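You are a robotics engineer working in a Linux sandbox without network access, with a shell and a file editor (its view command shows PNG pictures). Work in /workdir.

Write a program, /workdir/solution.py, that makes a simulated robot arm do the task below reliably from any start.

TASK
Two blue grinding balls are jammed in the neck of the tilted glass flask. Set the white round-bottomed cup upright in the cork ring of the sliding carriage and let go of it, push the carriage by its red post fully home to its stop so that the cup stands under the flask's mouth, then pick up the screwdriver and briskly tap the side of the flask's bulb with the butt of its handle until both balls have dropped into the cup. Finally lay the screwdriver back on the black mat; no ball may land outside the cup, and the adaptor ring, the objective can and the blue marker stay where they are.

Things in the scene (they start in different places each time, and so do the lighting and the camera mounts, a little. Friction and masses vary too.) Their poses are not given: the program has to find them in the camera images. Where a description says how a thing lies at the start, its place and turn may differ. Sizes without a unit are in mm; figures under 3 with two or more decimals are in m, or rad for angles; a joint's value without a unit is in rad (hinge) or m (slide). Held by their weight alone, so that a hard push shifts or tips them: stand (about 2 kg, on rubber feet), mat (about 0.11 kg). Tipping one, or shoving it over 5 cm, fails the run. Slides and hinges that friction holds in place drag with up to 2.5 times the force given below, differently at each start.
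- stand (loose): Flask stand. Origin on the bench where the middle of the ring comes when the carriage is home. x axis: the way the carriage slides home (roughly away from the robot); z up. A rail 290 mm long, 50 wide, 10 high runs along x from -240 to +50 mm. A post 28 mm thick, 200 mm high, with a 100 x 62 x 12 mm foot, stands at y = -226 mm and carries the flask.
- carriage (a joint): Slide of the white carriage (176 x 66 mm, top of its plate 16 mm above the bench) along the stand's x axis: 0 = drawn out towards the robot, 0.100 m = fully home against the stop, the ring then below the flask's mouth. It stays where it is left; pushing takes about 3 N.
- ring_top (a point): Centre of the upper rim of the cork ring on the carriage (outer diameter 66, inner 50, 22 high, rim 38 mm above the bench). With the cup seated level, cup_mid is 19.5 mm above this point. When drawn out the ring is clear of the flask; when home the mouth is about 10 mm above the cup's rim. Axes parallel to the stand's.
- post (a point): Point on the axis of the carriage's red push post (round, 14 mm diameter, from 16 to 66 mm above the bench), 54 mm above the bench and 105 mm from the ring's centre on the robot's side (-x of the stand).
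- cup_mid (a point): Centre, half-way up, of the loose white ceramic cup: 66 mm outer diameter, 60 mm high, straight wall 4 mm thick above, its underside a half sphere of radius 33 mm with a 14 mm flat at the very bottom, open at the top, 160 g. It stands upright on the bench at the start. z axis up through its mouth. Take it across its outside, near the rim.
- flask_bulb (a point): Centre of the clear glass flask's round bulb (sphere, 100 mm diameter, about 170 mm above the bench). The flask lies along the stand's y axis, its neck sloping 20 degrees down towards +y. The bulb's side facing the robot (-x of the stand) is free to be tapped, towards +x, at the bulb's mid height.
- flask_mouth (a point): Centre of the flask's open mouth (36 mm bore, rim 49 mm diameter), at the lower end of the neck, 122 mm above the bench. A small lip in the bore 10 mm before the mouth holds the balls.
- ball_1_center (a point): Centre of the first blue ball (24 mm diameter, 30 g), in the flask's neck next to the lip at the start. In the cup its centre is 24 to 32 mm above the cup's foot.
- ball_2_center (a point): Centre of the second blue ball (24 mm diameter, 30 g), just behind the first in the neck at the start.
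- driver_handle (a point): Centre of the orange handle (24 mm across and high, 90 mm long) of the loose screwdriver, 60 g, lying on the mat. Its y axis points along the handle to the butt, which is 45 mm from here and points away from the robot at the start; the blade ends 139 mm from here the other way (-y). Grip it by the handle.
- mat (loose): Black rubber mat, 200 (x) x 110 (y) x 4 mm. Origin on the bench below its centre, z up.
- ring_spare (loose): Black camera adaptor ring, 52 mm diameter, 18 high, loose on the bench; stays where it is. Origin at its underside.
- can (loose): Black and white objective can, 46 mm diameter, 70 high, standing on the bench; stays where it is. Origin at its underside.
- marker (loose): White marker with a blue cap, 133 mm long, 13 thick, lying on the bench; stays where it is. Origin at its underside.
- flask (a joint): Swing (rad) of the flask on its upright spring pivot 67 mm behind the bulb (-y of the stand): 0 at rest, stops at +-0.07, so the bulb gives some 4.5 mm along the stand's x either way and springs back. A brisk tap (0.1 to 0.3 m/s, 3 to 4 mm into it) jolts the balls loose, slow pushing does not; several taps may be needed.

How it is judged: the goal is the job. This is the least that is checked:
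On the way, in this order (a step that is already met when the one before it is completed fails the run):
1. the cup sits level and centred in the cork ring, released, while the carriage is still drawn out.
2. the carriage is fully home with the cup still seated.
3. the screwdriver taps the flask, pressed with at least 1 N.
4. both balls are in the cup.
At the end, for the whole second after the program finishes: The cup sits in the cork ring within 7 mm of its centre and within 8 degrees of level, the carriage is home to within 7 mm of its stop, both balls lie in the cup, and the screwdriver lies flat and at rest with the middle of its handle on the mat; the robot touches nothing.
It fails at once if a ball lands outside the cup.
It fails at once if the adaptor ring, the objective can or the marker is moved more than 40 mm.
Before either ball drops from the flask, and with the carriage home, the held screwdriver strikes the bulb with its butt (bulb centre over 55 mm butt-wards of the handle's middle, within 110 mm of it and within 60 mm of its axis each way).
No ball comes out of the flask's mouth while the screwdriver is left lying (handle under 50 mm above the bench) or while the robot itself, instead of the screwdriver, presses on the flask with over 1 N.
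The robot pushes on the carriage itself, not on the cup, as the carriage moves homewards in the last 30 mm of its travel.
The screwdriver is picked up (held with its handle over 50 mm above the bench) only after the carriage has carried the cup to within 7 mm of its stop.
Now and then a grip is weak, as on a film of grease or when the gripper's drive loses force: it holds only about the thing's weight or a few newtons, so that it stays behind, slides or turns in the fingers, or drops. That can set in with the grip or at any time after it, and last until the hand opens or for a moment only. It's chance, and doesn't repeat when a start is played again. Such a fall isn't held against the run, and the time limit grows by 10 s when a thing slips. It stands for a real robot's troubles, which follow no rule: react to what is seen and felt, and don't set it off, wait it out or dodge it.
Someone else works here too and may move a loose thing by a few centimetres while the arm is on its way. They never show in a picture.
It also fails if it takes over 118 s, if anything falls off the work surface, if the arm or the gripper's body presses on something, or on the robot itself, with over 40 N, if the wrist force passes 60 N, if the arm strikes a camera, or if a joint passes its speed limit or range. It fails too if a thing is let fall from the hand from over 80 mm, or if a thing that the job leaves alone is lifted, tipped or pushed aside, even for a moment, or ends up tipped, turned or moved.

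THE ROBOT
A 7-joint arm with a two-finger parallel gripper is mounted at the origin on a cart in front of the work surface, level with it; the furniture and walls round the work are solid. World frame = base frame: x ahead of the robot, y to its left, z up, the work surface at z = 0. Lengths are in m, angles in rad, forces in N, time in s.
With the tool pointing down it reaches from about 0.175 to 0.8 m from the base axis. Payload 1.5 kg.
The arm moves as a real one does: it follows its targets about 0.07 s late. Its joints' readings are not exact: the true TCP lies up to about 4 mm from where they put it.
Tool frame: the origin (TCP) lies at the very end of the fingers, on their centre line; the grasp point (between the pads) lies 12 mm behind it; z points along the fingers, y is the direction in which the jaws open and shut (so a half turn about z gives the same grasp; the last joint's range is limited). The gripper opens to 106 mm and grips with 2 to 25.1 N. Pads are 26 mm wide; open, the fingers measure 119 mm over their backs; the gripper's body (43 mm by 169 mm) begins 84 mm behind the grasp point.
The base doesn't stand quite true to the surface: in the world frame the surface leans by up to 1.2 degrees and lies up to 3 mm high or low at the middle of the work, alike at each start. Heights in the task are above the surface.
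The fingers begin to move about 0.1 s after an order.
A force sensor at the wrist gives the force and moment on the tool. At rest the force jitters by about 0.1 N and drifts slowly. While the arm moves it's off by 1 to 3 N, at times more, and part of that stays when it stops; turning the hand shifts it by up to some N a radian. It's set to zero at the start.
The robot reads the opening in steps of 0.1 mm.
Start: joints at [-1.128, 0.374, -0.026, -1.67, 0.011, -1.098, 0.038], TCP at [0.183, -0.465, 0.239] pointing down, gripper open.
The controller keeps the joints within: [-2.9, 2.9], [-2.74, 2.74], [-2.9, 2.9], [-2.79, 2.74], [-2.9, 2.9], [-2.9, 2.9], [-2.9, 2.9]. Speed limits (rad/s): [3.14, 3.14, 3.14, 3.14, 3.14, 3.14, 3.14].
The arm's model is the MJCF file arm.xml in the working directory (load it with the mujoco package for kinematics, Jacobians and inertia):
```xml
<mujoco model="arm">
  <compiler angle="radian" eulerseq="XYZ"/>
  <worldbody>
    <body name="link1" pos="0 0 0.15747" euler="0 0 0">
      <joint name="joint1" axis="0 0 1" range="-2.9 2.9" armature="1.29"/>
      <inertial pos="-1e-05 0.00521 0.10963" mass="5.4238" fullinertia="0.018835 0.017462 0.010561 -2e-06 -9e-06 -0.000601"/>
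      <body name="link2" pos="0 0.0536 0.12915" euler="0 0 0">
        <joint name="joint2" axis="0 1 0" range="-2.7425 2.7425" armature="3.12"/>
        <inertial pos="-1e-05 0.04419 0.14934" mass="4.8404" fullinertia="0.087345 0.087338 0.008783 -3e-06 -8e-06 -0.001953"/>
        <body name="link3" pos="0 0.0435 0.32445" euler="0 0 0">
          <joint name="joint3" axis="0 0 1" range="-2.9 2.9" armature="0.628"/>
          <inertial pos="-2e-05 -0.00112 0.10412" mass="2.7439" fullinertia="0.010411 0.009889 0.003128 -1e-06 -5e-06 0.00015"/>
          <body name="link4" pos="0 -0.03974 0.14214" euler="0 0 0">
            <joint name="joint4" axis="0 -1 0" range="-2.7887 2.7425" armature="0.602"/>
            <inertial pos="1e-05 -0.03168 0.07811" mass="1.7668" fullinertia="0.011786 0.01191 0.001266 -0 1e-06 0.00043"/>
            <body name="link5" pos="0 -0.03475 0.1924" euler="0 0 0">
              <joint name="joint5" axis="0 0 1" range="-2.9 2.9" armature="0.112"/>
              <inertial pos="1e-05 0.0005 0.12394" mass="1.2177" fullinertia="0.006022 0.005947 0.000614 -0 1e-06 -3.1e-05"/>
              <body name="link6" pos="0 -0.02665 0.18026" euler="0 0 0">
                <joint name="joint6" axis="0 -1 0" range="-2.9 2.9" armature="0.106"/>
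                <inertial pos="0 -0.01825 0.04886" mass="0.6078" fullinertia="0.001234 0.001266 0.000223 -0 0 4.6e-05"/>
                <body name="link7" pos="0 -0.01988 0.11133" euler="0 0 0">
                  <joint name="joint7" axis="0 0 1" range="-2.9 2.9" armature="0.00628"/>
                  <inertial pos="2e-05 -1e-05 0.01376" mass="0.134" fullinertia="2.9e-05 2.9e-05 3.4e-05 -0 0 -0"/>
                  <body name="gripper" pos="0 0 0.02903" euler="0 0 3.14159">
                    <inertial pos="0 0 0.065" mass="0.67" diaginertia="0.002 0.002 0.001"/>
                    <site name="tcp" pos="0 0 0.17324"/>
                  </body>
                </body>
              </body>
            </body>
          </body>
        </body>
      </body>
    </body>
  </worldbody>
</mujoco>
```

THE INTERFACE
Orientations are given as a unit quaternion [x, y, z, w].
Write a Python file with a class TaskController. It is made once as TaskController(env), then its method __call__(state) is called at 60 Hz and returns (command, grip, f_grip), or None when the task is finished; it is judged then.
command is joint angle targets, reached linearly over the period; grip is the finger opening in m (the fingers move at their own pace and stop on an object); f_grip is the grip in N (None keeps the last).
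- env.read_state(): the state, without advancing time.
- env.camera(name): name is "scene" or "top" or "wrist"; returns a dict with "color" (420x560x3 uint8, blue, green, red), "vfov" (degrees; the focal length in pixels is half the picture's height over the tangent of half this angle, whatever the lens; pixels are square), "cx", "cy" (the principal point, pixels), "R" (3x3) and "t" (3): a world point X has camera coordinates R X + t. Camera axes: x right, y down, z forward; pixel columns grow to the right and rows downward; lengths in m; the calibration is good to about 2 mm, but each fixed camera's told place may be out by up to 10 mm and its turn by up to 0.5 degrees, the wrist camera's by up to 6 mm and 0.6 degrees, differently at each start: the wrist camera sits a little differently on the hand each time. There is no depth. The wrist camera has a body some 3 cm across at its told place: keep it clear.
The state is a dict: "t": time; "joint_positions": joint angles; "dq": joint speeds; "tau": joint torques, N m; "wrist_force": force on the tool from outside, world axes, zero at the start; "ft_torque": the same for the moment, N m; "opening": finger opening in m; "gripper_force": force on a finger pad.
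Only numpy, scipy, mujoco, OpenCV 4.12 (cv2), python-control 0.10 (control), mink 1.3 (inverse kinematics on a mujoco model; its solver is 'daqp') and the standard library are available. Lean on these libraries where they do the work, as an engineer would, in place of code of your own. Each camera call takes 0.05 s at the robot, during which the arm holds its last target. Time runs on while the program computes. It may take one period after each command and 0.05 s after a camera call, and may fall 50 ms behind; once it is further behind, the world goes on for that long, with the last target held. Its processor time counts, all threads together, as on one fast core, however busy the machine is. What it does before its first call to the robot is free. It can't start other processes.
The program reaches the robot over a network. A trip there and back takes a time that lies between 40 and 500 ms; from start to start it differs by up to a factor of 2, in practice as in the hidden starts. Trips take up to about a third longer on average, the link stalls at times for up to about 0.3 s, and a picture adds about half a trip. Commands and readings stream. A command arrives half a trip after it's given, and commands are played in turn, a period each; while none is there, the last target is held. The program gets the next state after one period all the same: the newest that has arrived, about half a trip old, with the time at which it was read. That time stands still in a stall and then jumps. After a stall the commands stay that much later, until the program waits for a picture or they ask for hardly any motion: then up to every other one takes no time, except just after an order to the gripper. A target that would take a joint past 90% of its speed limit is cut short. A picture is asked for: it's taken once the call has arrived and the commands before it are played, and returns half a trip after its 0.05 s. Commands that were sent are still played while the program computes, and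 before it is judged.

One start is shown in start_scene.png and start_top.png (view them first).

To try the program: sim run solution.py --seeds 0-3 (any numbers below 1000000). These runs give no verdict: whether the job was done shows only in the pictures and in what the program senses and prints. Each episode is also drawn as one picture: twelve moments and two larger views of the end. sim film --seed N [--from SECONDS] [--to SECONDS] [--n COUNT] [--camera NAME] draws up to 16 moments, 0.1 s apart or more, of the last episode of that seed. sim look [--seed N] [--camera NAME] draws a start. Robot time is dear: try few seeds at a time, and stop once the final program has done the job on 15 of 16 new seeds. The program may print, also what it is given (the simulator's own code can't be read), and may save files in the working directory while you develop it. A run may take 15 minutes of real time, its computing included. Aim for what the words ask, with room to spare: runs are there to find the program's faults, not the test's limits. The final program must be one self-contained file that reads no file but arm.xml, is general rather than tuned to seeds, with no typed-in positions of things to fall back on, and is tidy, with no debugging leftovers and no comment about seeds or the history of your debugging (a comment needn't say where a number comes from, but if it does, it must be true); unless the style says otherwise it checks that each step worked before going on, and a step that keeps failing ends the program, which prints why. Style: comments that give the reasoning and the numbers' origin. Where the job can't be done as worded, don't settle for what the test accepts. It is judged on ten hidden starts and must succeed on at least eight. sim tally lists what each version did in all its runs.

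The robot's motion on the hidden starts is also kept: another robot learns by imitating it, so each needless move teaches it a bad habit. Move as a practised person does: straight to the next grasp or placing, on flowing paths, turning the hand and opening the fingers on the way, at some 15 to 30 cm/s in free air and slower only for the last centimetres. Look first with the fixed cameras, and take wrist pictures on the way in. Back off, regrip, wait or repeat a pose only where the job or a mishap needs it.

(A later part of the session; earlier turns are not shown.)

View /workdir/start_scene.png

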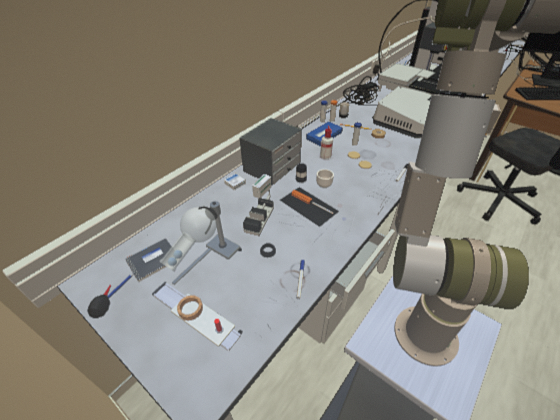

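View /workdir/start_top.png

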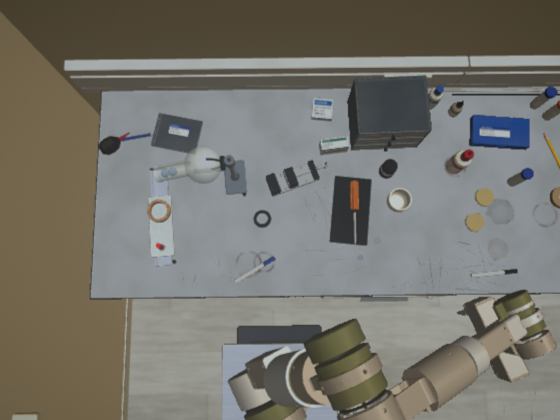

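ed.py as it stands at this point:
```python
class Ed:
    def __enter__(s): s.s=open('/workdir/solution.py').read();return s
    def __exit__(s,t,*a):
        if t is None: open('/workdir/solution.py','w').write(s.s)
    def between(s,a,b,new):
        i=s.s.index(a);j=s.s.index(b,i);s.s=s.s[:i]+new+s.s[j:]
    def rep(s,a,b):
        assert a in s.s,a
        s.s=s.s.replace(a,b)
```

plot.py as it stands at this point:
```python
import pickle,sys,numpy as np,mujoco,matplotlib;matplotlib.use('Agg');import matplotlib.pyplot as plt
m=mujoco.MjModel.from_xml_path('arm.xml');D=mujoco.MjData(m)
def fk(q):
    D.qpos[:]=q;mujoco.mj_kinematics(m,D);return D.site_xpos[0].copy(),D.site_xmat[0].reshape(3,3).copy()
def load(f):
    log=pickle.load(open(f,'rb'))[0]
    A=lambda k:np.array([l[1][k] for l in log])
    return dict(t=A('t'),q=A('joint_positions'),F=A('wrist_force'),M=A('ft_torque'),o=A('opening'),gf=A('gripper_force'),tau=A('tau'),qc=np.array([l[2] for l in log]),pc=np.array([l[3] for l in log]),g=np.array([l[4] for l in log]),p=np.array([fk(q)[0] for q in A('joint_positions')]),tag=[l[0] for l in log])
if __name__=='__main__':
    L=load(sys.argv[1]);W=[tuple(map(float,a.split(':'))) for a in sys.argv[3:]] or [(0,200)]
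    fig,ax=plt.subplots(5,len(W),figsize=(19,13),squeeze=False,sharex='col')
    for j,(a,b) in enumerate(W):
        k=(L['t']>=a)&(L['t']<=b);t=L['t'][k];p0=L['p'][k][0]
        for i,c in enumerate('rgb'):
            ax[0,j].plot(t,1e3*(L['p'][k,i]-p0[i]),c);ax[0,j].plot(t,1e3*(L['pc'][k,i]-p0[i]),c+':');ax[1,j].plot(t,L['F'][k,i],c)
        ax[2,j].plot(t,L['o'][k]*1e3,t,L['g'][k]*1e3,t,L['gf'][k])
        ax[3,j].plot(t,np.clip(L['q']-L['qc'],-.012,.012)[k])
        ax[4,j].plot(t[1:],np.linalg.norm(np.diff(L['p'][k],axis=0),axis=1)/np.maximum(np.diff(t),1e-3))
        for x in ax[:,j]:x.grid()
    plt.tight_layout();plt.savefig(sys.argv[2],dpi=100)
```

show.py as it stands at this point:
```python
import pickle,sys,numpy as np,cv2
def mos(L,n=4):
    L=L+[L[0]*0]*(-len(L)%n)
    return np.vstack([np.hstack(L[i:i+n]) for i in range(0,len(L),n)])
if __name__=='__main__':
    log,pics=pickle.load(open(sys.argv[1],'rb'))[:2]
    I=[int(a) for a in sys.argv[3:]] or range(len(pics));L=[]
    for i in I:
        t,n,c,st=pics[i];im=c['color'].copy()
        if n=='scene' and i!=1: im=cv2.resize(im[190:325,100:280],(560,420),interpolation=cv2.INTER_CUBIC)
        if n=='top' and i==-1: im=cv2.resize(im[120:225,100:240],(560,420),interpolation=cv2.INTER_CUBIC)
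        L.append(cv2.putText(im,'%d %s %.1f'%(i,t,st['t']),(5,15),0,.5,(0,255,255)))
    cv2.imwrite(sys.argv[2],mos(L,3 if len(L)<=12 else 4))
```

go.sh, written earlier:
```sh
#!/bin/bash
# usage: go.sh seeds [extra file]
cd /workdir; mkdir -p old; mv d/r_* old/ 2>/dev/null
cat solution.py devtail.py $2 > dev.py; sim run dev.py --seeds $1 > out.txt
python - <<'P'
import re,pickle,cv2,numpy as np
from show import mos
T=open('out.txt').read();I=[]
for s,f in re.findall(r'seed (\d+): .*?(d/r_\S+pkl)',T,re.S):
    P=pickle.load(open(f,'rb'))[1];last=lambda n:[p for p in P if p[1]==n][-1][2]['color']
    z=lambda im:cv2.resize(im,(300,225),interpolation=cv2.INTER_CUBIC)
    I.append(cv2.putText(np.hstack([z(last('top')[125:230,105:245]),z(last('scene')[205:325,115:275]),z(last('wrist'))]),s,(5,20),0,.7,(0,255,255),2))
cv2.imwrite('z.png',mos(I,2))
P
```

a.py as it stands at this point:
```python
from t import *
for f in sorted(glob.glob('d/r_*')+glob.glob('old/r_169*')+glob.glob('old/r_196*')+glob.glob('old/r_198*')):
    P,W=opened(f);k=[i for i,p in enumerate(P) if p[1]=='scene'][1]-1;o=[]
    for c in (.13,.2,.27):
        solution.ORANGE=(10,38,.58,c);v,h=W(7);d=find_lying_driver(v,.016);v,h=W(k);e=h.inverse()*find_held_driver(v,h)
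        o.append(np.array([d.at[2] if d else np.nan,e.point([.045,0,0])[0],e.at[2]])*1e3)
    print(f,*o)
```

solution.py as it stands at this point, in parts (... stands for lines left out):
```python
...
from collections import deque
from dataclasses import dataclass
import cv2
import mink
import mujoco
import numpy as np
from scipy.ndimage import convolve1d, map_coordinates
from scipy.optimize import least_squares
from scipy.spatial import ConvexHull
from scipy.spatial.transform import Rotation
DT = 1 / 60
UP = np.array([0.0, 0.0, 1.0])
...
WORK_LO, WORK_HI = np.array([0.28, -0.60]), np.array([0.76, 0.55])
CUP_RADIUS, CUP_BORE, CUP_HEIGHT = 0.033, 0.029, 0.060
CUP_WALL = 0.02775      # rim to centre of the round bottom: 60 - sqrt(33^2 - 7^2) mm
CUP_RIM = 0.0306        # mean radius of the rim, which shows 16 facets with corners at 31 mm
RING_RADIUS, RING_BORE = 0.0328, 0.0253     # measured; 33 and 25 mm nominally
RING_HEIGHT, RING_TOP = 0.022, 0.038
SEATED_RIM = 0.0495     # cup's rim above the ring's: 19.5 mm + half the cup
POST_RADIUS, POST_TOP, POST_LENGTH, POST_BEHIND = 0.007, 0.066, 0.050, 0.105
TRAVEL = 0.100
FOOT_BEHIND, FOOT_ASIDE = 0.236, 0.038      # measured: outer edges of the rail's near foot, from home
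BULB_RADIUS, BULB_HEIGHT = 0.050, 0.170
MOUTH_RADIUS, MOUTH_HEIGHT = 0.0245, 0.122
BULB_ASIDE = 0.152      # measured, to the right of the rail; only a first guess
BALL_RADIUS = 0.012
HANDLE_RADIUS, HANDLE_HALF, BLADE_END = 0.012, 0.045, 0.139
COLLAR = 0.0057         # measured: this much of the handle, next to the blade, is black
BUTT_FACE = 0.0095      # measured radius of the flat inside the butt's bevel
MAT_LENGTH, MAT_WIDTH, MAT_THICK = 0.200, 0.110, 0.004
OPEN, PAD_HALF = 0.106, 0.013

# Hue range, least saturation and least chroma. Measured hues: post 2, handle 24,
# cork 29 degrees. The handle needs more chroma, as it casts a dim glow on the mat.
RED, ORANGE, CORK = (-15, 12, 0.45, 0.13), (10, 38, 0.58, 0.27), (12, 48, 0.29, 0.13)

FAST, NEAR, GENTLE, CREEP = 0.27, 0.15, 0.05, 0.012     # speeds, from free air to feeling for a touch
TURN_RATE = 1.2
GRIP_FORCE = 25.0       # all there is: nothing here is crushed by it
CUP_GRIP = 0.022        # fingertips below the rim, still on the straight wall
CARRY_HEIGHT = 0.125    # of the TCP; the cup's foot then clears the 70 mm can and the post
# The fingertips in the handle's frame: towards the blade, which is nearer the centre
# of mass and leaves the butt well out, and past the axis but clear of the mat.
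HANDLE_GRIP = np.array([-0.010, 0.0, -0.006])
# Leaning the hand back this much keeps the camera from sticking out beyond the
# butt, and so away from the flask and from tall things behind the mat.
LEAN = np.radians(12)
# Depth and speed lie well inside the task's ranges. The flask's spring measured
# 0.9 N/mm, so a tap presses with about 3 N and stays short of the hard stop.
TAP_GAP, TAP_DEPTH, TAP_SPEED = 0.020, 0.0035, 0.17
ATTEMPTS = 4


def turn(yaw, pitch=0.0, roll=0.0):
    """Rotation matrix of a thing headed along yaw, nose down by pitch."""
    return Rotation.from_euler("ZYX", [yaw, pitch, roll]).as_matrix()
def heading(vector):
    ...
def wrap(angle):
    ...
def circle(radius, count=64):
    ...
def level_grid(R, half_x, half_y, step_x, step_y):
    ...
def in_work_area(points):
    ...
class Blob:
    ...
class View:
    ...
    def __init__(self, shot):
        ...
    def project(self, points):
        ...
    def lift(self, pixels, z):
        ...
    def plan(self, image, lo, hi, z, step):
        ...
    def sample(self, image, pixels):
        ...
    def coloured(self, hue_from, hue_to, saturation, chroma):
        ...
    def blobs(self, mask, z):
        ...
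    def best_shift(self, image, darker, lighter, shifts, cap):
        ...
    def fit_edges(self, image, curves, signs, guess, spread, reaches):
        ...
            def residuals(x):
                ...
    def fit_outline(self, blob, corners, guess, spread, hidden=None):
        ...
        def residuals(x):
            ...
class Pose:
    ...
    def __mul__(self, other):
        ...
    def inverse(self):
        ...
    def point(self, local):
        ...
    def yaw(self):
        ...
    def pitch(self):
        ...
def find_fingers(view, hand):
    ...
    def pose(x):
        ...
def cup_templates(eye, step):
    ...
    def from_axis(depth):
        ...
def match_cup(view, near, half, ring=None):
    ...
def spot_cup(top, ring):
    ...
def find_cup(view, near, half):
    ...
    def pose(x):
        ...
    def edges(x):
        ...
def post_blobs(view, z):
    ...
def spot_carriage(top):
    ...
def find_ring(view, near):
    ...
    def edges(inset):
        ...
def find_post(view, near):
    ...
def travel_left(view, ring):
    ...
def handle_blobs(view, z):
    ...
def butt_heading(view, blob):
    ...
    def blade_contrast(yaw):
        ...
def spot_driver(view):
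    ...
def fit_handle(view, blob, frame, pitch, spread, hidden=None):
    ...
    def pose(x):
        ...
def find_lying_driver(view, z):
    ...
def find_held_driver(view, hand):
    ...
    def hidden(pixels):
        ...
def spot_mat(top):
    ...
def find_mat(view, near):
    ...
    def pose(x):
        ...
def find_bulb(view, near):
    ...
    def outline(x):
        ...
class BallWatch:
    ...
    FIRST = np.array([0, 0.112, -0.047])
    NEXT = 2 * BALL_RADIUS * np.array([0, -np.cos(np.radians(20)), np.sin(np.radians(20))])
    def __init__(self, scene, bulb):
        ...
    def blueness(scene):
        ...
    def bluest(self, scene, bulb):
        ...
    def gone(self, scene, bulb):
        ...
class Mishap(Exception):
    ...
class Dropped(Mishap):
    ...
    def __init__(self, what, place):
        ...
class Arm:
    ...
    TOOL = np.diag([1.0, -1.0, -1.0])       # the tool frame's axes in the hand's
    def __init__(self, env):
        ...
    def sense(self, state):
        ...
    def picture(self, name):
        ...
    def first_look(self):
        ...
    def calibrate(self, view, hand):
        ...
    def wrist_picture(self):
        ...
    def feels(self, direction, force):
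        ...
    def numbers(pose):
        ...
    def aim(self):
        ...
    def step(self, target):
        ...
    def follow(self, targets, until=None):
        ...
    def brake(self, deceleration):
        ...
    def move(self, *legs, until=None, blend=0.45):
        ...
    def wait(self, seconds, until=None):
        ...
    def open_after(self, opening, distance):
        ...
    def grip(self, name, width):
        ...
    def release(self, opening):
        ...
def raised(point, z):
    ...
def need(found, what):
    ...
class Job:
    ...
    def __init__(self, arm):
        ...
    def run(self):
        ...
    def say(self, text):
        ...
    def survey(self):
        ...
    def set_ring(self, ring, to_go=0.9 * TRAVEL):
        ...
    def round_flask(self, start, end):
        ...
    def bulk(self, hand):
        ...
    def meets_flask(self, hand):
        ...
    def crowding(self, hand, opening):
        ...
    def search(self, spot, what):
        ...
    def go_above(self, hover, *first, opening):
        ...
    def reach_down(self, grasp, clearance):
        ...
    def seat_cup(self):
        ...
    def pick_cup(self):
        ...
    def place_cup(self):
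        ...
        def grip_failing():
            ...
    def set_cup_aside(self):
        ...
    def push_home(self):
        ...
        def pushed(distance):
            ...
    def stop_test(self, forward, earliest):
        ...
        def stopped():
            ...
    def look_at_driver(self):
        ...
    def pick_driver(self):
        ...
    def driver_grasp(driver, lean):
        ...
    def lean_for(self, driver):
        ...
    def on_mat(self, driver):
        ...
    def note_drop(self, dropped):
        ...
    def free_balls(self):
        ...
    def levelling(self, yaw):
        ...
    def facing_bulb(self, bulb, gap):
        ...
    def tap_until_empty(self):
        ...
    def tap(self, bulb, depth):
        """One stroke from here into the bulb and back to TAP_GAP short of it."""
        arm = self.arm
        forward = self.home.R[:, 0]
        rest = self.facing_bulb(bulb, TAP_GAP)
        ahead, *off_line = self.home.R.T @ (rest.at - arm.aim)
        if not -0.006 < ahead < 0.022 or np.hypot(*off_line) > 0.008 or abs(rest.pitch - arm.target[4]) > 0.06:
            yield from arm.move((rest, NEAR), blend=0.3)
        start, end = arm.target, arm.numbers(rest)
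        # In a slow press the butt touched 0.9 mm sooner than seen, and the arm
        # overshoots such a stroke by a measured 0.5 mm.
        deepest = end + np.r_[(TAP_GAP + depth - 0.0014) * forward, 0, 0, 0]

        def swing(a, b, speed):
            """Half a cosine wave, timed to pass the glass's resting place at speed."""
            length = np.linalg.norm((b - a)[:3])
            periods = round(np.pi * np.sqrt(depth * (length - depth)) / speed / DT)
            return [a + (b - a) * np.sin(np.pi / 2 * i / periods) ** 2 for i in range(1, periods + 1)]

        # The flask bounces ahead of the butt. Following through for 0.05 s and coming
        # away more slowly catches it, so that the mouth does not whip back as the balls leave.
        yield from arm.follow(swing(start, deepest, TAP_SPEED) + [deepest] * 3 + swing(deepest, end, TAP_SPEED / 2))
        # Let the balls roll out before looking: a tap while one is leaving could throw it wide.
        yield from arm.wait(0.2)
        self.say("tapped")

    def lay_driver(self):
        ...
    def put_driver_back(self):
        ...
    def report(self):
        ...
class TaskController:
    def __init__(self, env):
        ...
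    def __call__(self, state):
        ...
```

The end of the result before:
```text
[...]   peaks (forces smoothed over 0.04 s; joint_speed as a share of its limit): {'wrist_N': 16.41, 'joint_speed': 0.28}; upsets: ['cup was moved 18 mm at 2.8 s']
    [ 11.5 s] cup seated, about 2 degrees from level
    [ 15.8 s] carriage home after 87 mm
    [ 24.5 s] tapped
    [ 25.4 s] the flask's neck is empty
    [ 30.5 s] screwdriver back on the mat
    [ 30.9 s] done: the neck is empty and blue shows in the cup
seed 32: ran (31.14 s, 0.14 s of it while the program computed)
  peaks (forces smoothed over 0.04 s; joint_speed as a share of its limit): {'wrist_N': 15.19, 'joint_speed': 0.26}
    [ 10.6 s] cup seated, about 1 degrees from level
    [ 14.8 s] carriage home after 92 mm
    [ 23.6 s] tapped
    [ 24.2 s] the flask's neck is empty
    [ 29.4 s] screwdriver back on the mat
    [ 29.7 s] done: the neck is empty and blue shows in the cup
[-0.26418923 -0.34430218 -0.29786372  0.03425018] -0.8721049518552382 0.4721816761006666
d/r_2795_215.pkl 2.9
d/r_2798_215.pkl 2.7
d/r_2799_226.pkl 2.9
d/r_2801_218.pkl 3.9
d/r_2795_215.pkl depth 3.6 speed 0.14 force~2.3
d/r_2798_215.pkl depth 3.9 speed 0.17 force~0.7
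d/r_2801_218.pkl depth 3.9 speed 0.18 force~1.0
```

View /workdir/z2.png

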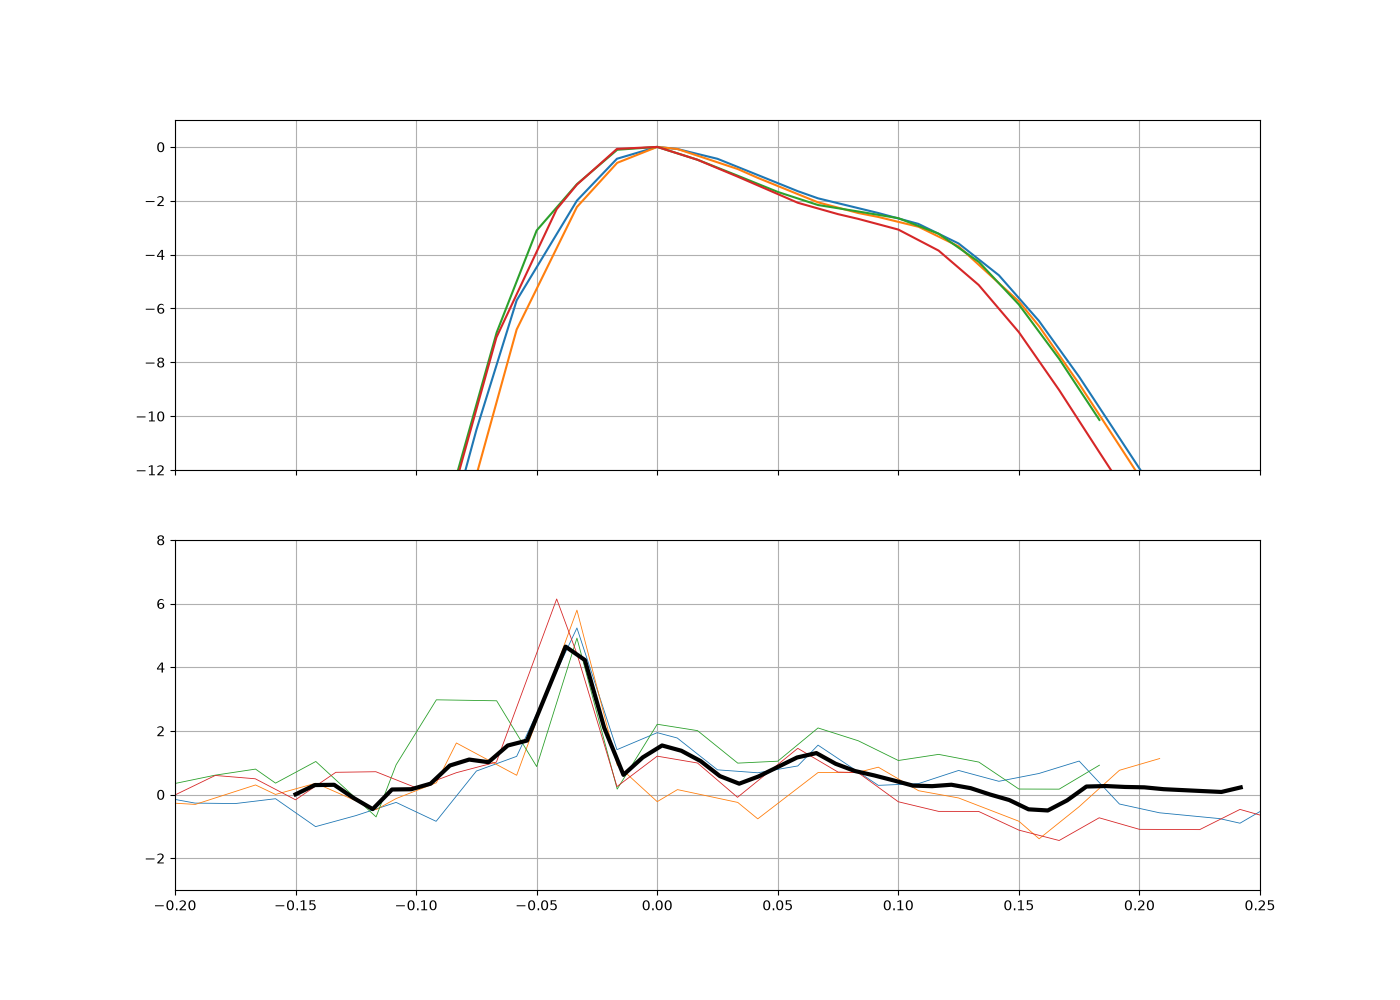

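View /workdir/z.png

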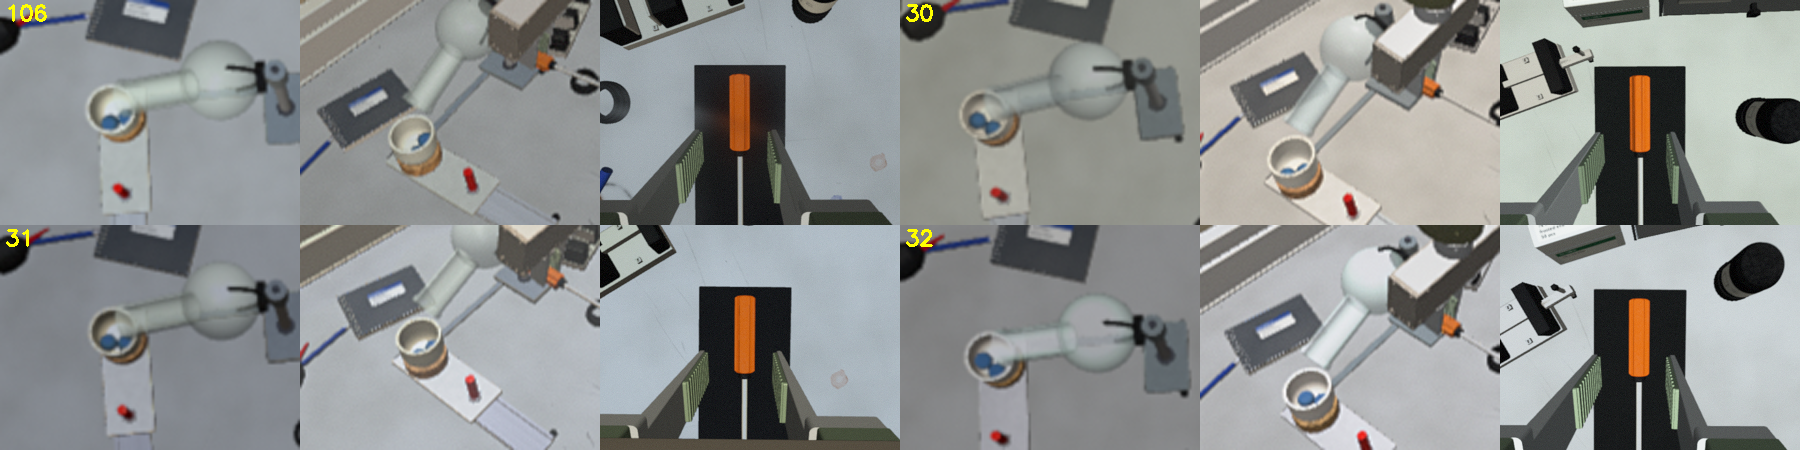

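```bash
cd /workdir; python - <<'E'
from ed import Ed
with Ed() as e:
    e.between("        # In a slow press the butt touched 0.9","\n        def swing",'''        # In a slow press the butt touched about 1 mm sooner than seen.
        deepest = end + np.r_[(TAP_GAP + depth - 0.001) * forward, 0, 0, 0]
''')
    e.rep("0.58, 0.27)","0.58, 0.34)")
    e.between("# Depth and speed lie","TAP_GAP, TAP_DEPTH","# Depth and speed lie in the middle of the task's ranges; such a tap strikes with a measured 5 N.\n")
E
sed -i 's/(.13,.2,.27)/(.27,.34,.45)/' a.py; python a.py; sim run solution.py --seeds 200-207 > f1.txt; grep -v drawn f1.txt | grep -v printed; grep drawn f1.txt | head -1
```

```text
d/r_2795_215.pkl [15.7 52.7 -1. ] [15.2 52.6 -1.3] [14.7 52.6 -1.3]
d/r_2798_215.pkl [15.8 54.1  1.2] [15.5 54.1  1.2] [13.6 54.2  1.2]
d/r_2799_226.pkl [14.8 54.1  1.6] [14.6 54.1  1.6] [13.5 54.   1.3]
d/r_2801_218.pkl [16.3 53.8  0.7] [15.9 53.8  0.7] [14.9 53.8  0.5]
old/r_1691_236.pkl [16.4 53.7 -1. ] [16.  53.8 -1. ] [14.5 53.8 -1.2]
old/r_1693_241.pkl [15.9 52.5 -3.3] [14.9 52.5 -3.3] [14.3 52.5 -3.6]
old/r_1694_234.pkl [15.2 53.5 -1.8] [14.7 53.5 -1.9] [12.9 53.6 -1.9]
old/r_1696_237.pkl [15.  53.6 -0.3] [14.7 53.5 -0.6] [14.2 53.4 -0.6]
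old/r_1965_833.pkl [15.3 53.8 -0.2] [15.  53.8 -0.3] [13.8 53.8 -0.6]
old/r_1984_900.pkl [16.1 53.2 -1.4] [15.1 53.2 -1.5] [14.2 53.2 -1.6]
seed 200: ran (31.38 s, 0.09 s of it while the program computed)
  peaks (forces smoothed over 0.04 s; joint_speed as a share of its limit): {'wrist_N': 13.24, 'joint_speed': 0.28}
    [ 10.7 s] cup seated, about 1 degrees from level
    [ 14.6 s] carriage home after 91 mm
    [ 23.8 s] tapped
    [ 24.4 s] the flask's neck is empty
    [ 29.7 s] screwdriver back on the mat
    [ 30.0 s] done: the neck is empty and blue shows in the cup
seed 201: ran (39.7 s, 0.08 s of it while the program computed)
  peaks (forces smoothed over 0.04 s; joint_speed as a share of its limit): {'wrist_N': 15.82, 'joint_speed': 0.28}
    [  5.6 s] seat_cup: the cup slipped out of the fingers
    [ 14.9 s] cup seated, about 3 degrees from level
    [ 19.3 s] carriage home after 89 mm
    [ 25.1 s] free_balls: the screwdriver slipped out of the fingers
    [ 31.8 s] tapped
    [ 32.6 s] the flask's neck is empty
    [ 37.9 s] screwdriver back on the mat
    [ 38.3 s] done: the neck is empty and blue shows in the cup
seed 202: ran (36.75 s, 0.08 s of it while the program computed)
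  peaks (forces smoothed over 0.04 s; joint_speed as a share of its limit): {'wrist_N': 17.35, 'joint_speed': 0.27}
    [ 11.6 s] cup seated, about 2 degrees from level
    [ 15.9 s] carriage home after 92 mm
    [ 21.8 s] free_balls: the screwdriver slipped out of the fingers
    [ 28.8 s] tapped
    [ 29.7 s] the flask's neck is empty
    [ 34.9 s] screwdriver back on the mat
    [ 35.3 s] done: the neck is empty and blue shows in the cup
seed 203: ran (37.77 s, 0.07 s of it while the program computed)
  peaks (forces smoothed over 0.04 s; joint_speed as a share of its limit): {'wrist_N': 16.56, 'joint_speed': 0.3}; upsets: ['cup was moved 23 mm at 2.8 s']
    [ 12.0 s] cup seated, about 2 degrees from level
    [ 16.3 s] carriage home after 95 mm
    [ 22.6 s] free_balls: the screwdriver slipped out of the fingers
    [ 29.7 s] tapped
    [ 30.6 s] the flask's neck is empty
    [ 35.9 s] screwdriver back on the mat
    [ 36.3 s] done: the neck is empty and blue shows in the cup
seed 204: ran (32.17 s, 0.07 s of it while the program computed)
  peaks (forces smoothed over 0.04 s; joint_speed as a share of its limit): {'wrist_N': 13.4, 'joint_speed': 0.26}
    [ 11.2 s] cup seated, about 2 degrees from level
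    [ 15.3 s] carriage home after 90 mm
    [ 24.4 s] tapped
    [ 25.2 s] the flask's neck is empty
    [ 30.4 s] screwdriver back on the mat
    [ 30.8 s] done: the neck is empty and blue shows in the cup
seed 205: ran (33.87 s, 0.14 s of it while the program computed)
  peaks (forces smoothed over 0.04 s; joint_speed as a share of its limit): {'wrist_N': 16.72, 'joint_speed': 0.27}; upsets: ['cup was moved 21 mm at 2.7 s']
    [ 11.8 s] cup seated, about 2 degrees from level
    [ 16.0 s] carriage home after 81 mm
    [ 25.6 s] tapped
    [ 26.6 s] the flask's neck is empty
    [ 31.9 s] screwdriver back on the mat
    [ 32.4 s] done: the neck is empty and blue shows in the cup
seed 206: ran (33.46 s, 0.07 s of it while the program computed)
  peaks (forces smoothed over 0.04 s; joint_speed as a share of its limit): {'wrist_N': 17.15, 'joint_speed': 0.42}; upsets: ['cup was moved 22 mm at 3.1 s']
    [ 11.7 s] cup seated, about 1 degrees from level
    [ 16.0 s] carriage home after 83 mm
    [ 25.2 s] tapped
    [ 26.2 s] the flask's neck is empty
    [ 31.5 s] screwdriver back on the mat
    [ 32.0 s] done: the neck is empty and blue shows in the cup
seed 207: ran (32.05 s, 0.07 s of it while the program computed)
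  peaks (forces smoothed over 0.04 s; joint_speed as a share of its limit): {'wrist_N': 15.35, 'joint_speed': 0.27}; upsets: ['cup was moved 16 mm at 2.0 s']
    [ 10.9 s] cup seated, about 1 degrees from level
    [ 15.0 s] carriage home after 89 mm
    [ 24.2 s] tapped
    [ 25.0 s] the flask's neck is empty
    [ 30.3 s] screwdriver back on the mat
    [ 30.6 s] done: the neck is empty and blue shows in the cup
8 run
seed 200 drawn, picture: /workdir/pics/film_56_200.png
```

```bash
cd /workdir; ./go.sh 201-203; grep -E 'seed.*ran|slip|weak|None|find_held|done' out.txt; python - <<'E'
import glob,numpy as np
from plot import load
for f in sorted(glob.glob('d/r_*')):
    L=load(f);k=(abs(L['o']-.024)<.001)&(L['g']==0)&(L['p'][:,2]<.03)&(L['t']<26);print(f,L['gf'][k][::5].round(),L['F'][k,2][::5].round(),L['p'][k,2].min())
E
```

View /workdir/pics/film_56_201.png

```text
seed 201: ran (33.29 s, 0.1 s of it while the program computed)
          find_held_driver [509.2 179.6 153.9] [ 8.8  2.3 -0. ] rel [ 8.8  0.4 -3.4]
          find_held_driver [527.2 182.3 163.4] [ 8.9  2.9 -0.1] rel [ 8.8  0.3 -3.4]
          find_held_driver [ 472.9 -220.8   86. ] [-6.   1.4 -0.1] rel [ 9.3  0.3 -2.5]
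    [ 31.9 s] done: the neck is empty and blue shows in the cup
seed 202: ran (32.79 s, 0.07 s of it while the program computed)
          find_held_driver [475.1 164.  160.8] [10.9  1.4 -0. ] rel [10.5  0.3  1.8]
          find_held_driver [491.7 166.4 163.2] [10.8  1.5 -0. ] rel [10.6  0.4  1.9]
          find_held_driver [ 521.7 -196.9   90. ] [ 9.9 -0.5 -0. ] rel [11.1  0.3  3. ]
    [ 31.4 s] done: the neck is empty and blue shows in the cup
seed 203: ran (33.92 s, 0.2 s of it while the program computed)
          find_held_driver [449.4 200.  161.1] [1.5 1.4 0. ] rel [10.4  0.3  2.4]
          find_held_driver [466.5 200.3 163.3] [ 1.5  1.1 -0. ] rel [10.4  0.3  2.5]
          find_held_driver [ 482.9 -222.    90.9] [ 5.   0.2 -0. ] rel [10.9  0.1  3.5]
    [ 32.4 s] done: the neck is empty and blue shows in the cup
d/r_3098_730.pkl [25. 25. 25. 25. 25. 25.  7. 25. 25.] [-0. -1.  1.  1.  1. -1. -1. -1. -2.] 0.010349809720799602
d/r_3101_731.pkl [ 0. 25. 25. 25. 25. 25. 25. 25. 25. 25.] [ 0. -0.  2.  1. -0. -1. -1. -1. -2. -2.] 0.009095732406932538
d/r_3104_724.pkl [26. 25. 25. 25. 25. 25. 25. 25. 25.] [ 3.  1.  1.  1.  0. -1. -1. -2. -1.] 0.008848044945656691
```

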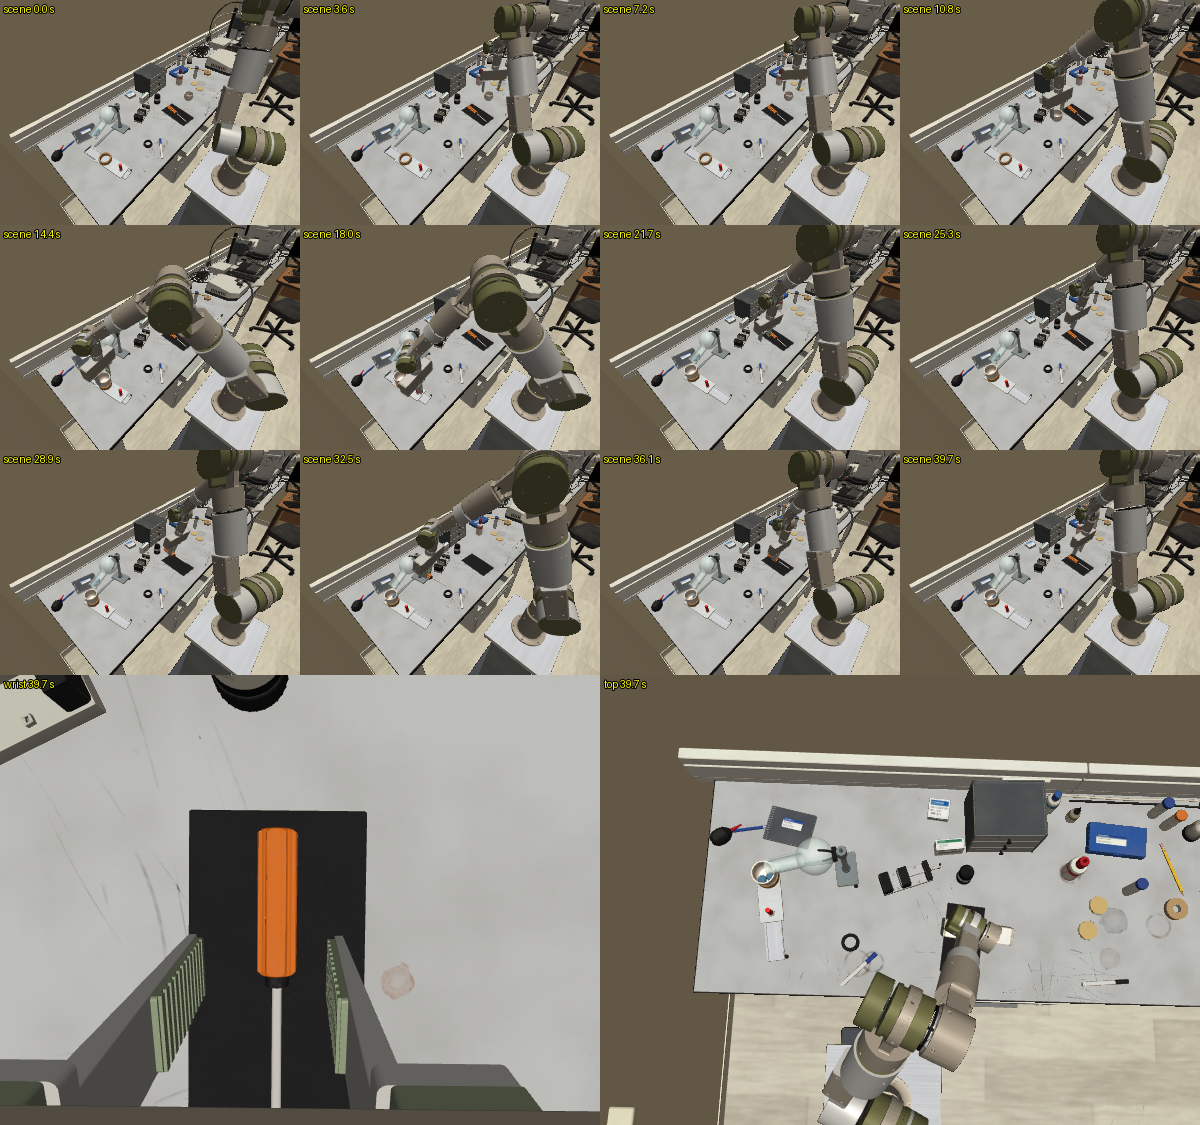

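```bash
cd /workdir; sim run solution.py --seeds 208-215 > f2.txt; grep -vE 'drawn|printed|neck is empty$|back on' f2.txt; python - <<'E'
import re,cv2,numpy as np
from show import mos
I=[]
for s,f in re.findall(r'seed (\d+) drawn, picture: (\S+)',open('f1.txt').read()+open('f2.txt').read()):
    a=cv2.imread(f);I.append(cv2.putText(np.hstack([cv2.resize(a[835:945,715:825],(330,330),interpolation=cv2.INTER_CUBIC),cv2.resize(a[745:1125,180:375],(165,330))]),s,(5,20),0,.7,(0,255,255),2))
cv2.imwrite('z.png',mos(I,4))
E
sim tally | tail -8; grep -niE 'seed|debug|pickle|open\(' solution.py
```

View /workdir/z.png

```text
seed 208: ran (34.48 s, 0.07 s of it while the program computed)
  peaks (forces smoothed over 0.04 s; joint_speed as a share of its limit): {'wrist_N': 17.67, 'joint_speed': 0.25}
    [ 12.2 s] cup seated, about 2 degrees from level
    [ 16.5 s] carriage home after 87 mm
    [ 26.0 s] tapped
    [ 33.0 s] done: the neck is empty and blue shows in the cup
seed 209: ran (32.63 s, 0.07 s of it while the program computed)
  peaks (forces smoothed over 0.04 s; joint_speed as a share of its limit): {'wrist_N': 15.07, 'joint_speed': 0.25}
    [ 11.3 s] cup seated, about 2 degrees from level
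    [ 15.3 s] carriage home after 82 mm
    [ 24.8 s] tapped
    [ 31.2 s] done: the neck is empty and blue shows in the cup
seed 210: ran (29.58 s, 0.08 s of it while the program computed)
  peaks (forces smoothed over 0.04 s; joint_speed as a share of its limit): {'wrist_N': 13.21, 'joint_speed': 0.25}; upsets: ['cup was moved 23 mm at 2.4 s']
    [ 10.5 s] cup seated, about 1 degrees from level
    [ 14.4 s] carriage home after 92 mm
    [ 22.6 s] tapped
    [ 28.2 s] done: the neck is empty and blue shows in the cup
seed 211: ran (35.08 s, 0.08 s of it while the program computed)
  peaks (forces smoothed over 0.04 s; joint_speed as a share of its limit): {'wrist_N': 13.92, 'joint_speed': 0.28}; upsets: ['cup was moved 22 mm at 2.9 s']
    [ 11.8 s] cup seated, about 0 degrees from level
    [ 16.0 s] carriage home after 85 mm
    [ 25.4 s] tapped
    [ 27.0 s] tapped
    [ 33.7 s] done: the neck is empty and blue shows in the cup
seed 212: ran (37.65 s, 0.08 s of it while the program computed)
  peaks (forces smoothed over 0.04 s; joint_speed as a share of its limit): {'wrist_N': 15.93, 'joint_speed': 0.31}
    [  7.0 s] seat_cup: the grip on the cup went weak
    [ 16.3 s] cup seated, about 2 degrees from level
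    [ 20.6 s] carriage home after 82 mm
    [ 29.7 s] tapped
    [ 36.2 s] done: the neck is empty and blue shows in the cup
seed 213: ran (31.14 s, 0.09 s of it while the program computed)
  peaks (forces smoothed over 0.04 s; joint_speed as a share of its limit): {'wrist_N': 13.01, 'joint_speed': 0.27}
    [ 11.0 s] cup seated, about 1 degrees from level
    [ 15.0 s] carriage home after 79 mm
    [ 23.6 s] tapped
    [ 29.7 s] done: the neck is empty and blue shows in the cup
seed 214: ran (33.58 s, 0.07 s of it while the program computed)
  peaks (forces smoothed over 0.04 s; joint_speed as a share of its limit): {'wrist_N': 18.17, 'joint_speed': 0.26}; upsets: ['cup was moved 24 mm at 2.9 s']
    [ 12.0 s] cup seated, about 1 degrees from level
    [ 16.5 s] carriage home after 83 mm
    [ 25.4 s] tapped
    [ 32.1 s] done: the neck is empty and blue shows in the cup
seed 215: ran (30.17 s, 0.09 s of it while the program computed)
  peaks (forces smoothed over 0.04 s; joint_speed as a share of its limit): {'wrist_N': 10.67, 'joint_speed': 0.29}; upsets: ['cup was moved 25 mm at 2.1 s']
    [ 10.5 s] cup seated, about 2 degrees from level
    [ 14.6 s] carriage home after 92 mm
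    [ 22.9 s] tapped
    [ 28.8 s] done: the neck is empty and blue shows in the cup
8 run
version 13, inj3.py: 1 runs, on seeds 27; peak wrist force 24 N, highest fall 44 mm, largest shift of a thing to be left alone 0 mm
version 14, dev.py: 1 runs, on seeds 28; peak wrist force 17 N, highest fall 56 mm, largest shift of a thing to be left alone 0 mm
version 15, dev.py: 1 runs, on seeds 1; peak wrist force 15 N, highest fall 53 mm, largest shift of a thing to be left alone 0 mm
version 16, solution.py: 8 runs, on seeds 100-107; peak wrist force 18 N, highest fall 66 mm, largest shift of a thing to be left alone 0 mm
version 17, dev.py: 2 runs, on seeds 100,106; peak wrist force 14 N, highest fall 67 mm, largest shift of a thing to be left alone 0 mm
version 18, dev.py: 4 runs, on seeds 30-32,106; peak wrist force 16 N, highest fall 58 mm, largest shift of a thing to be left alone 0 mm
version 19, solution.py as it stands: 16 runs, on seeds 200-215; peak wrist force 18 N, highest fall 66 mm, largest shift of a thing to be left alone 0 mm
version 20, dev.py: 3 runs, on seeds 201-203; peak wrist force 18 N, highest fall 48 mm, largest shift of a thing to be left alone 0 mm
```

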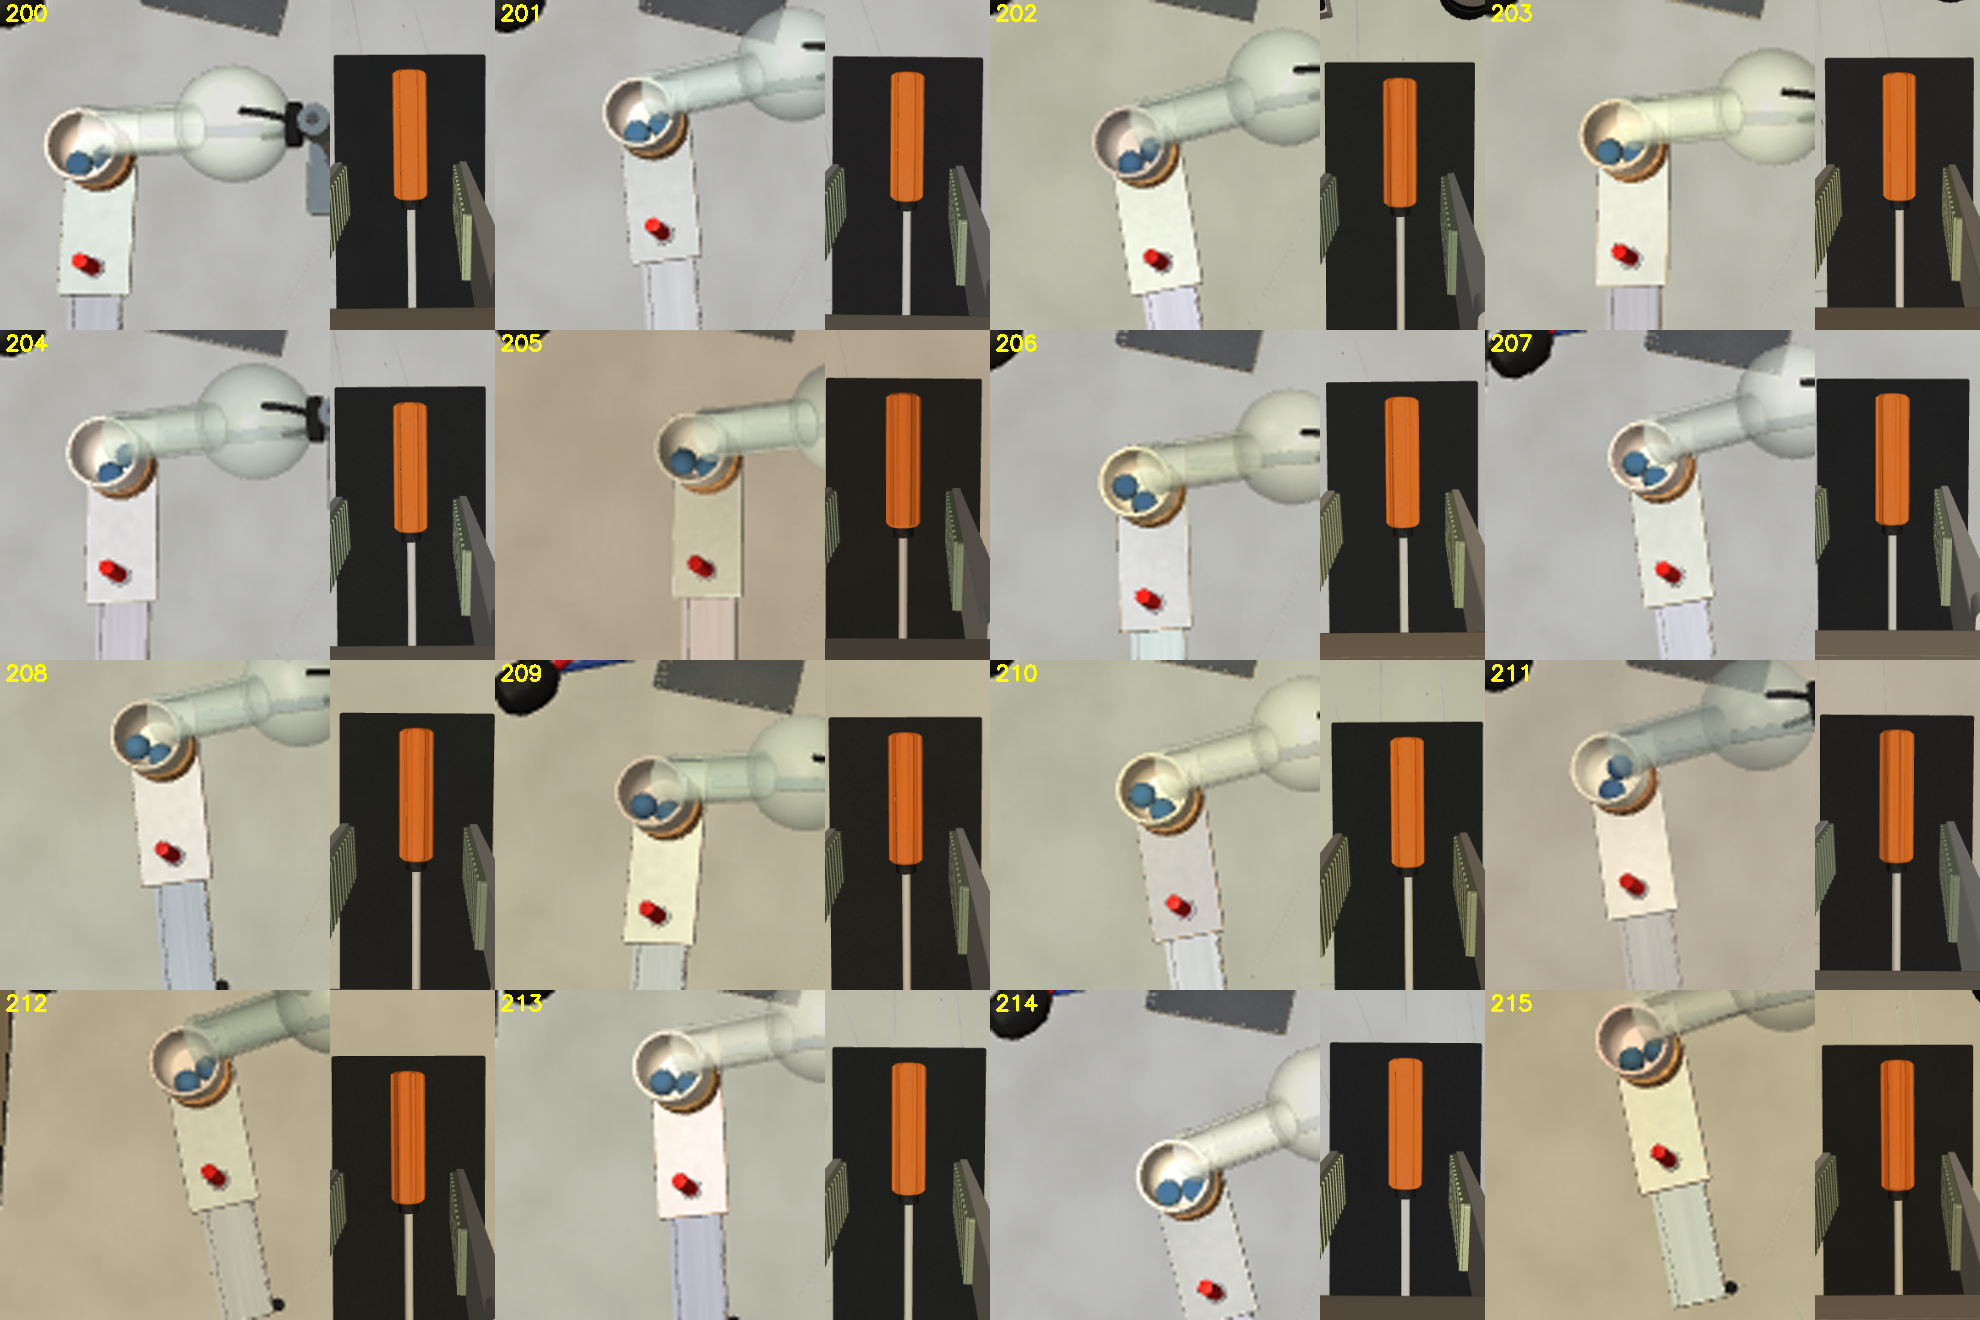

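```bash
cd /workdir; rm -rf a.py b.py c.py x.py t.py p1.py p2.py base.py grab.py survey.py exp.py dev.py devtail.py inj*.py ed.py pk.py plot.py show.py go.sh out.txt f1.txt f2.txt z*.png d old __pycache__; ls; sim tally | grep -E 'as it stands|survey'
```

```text
arm.xml
pics
solution.py
start_scene.png
start_top.png
version 19, solution.py as it stands: 16 runs, on seeds 200-215; peak wrist force 18 N, highest fall 66 mm, largest shift of a thing to be left alone 0 mm
```

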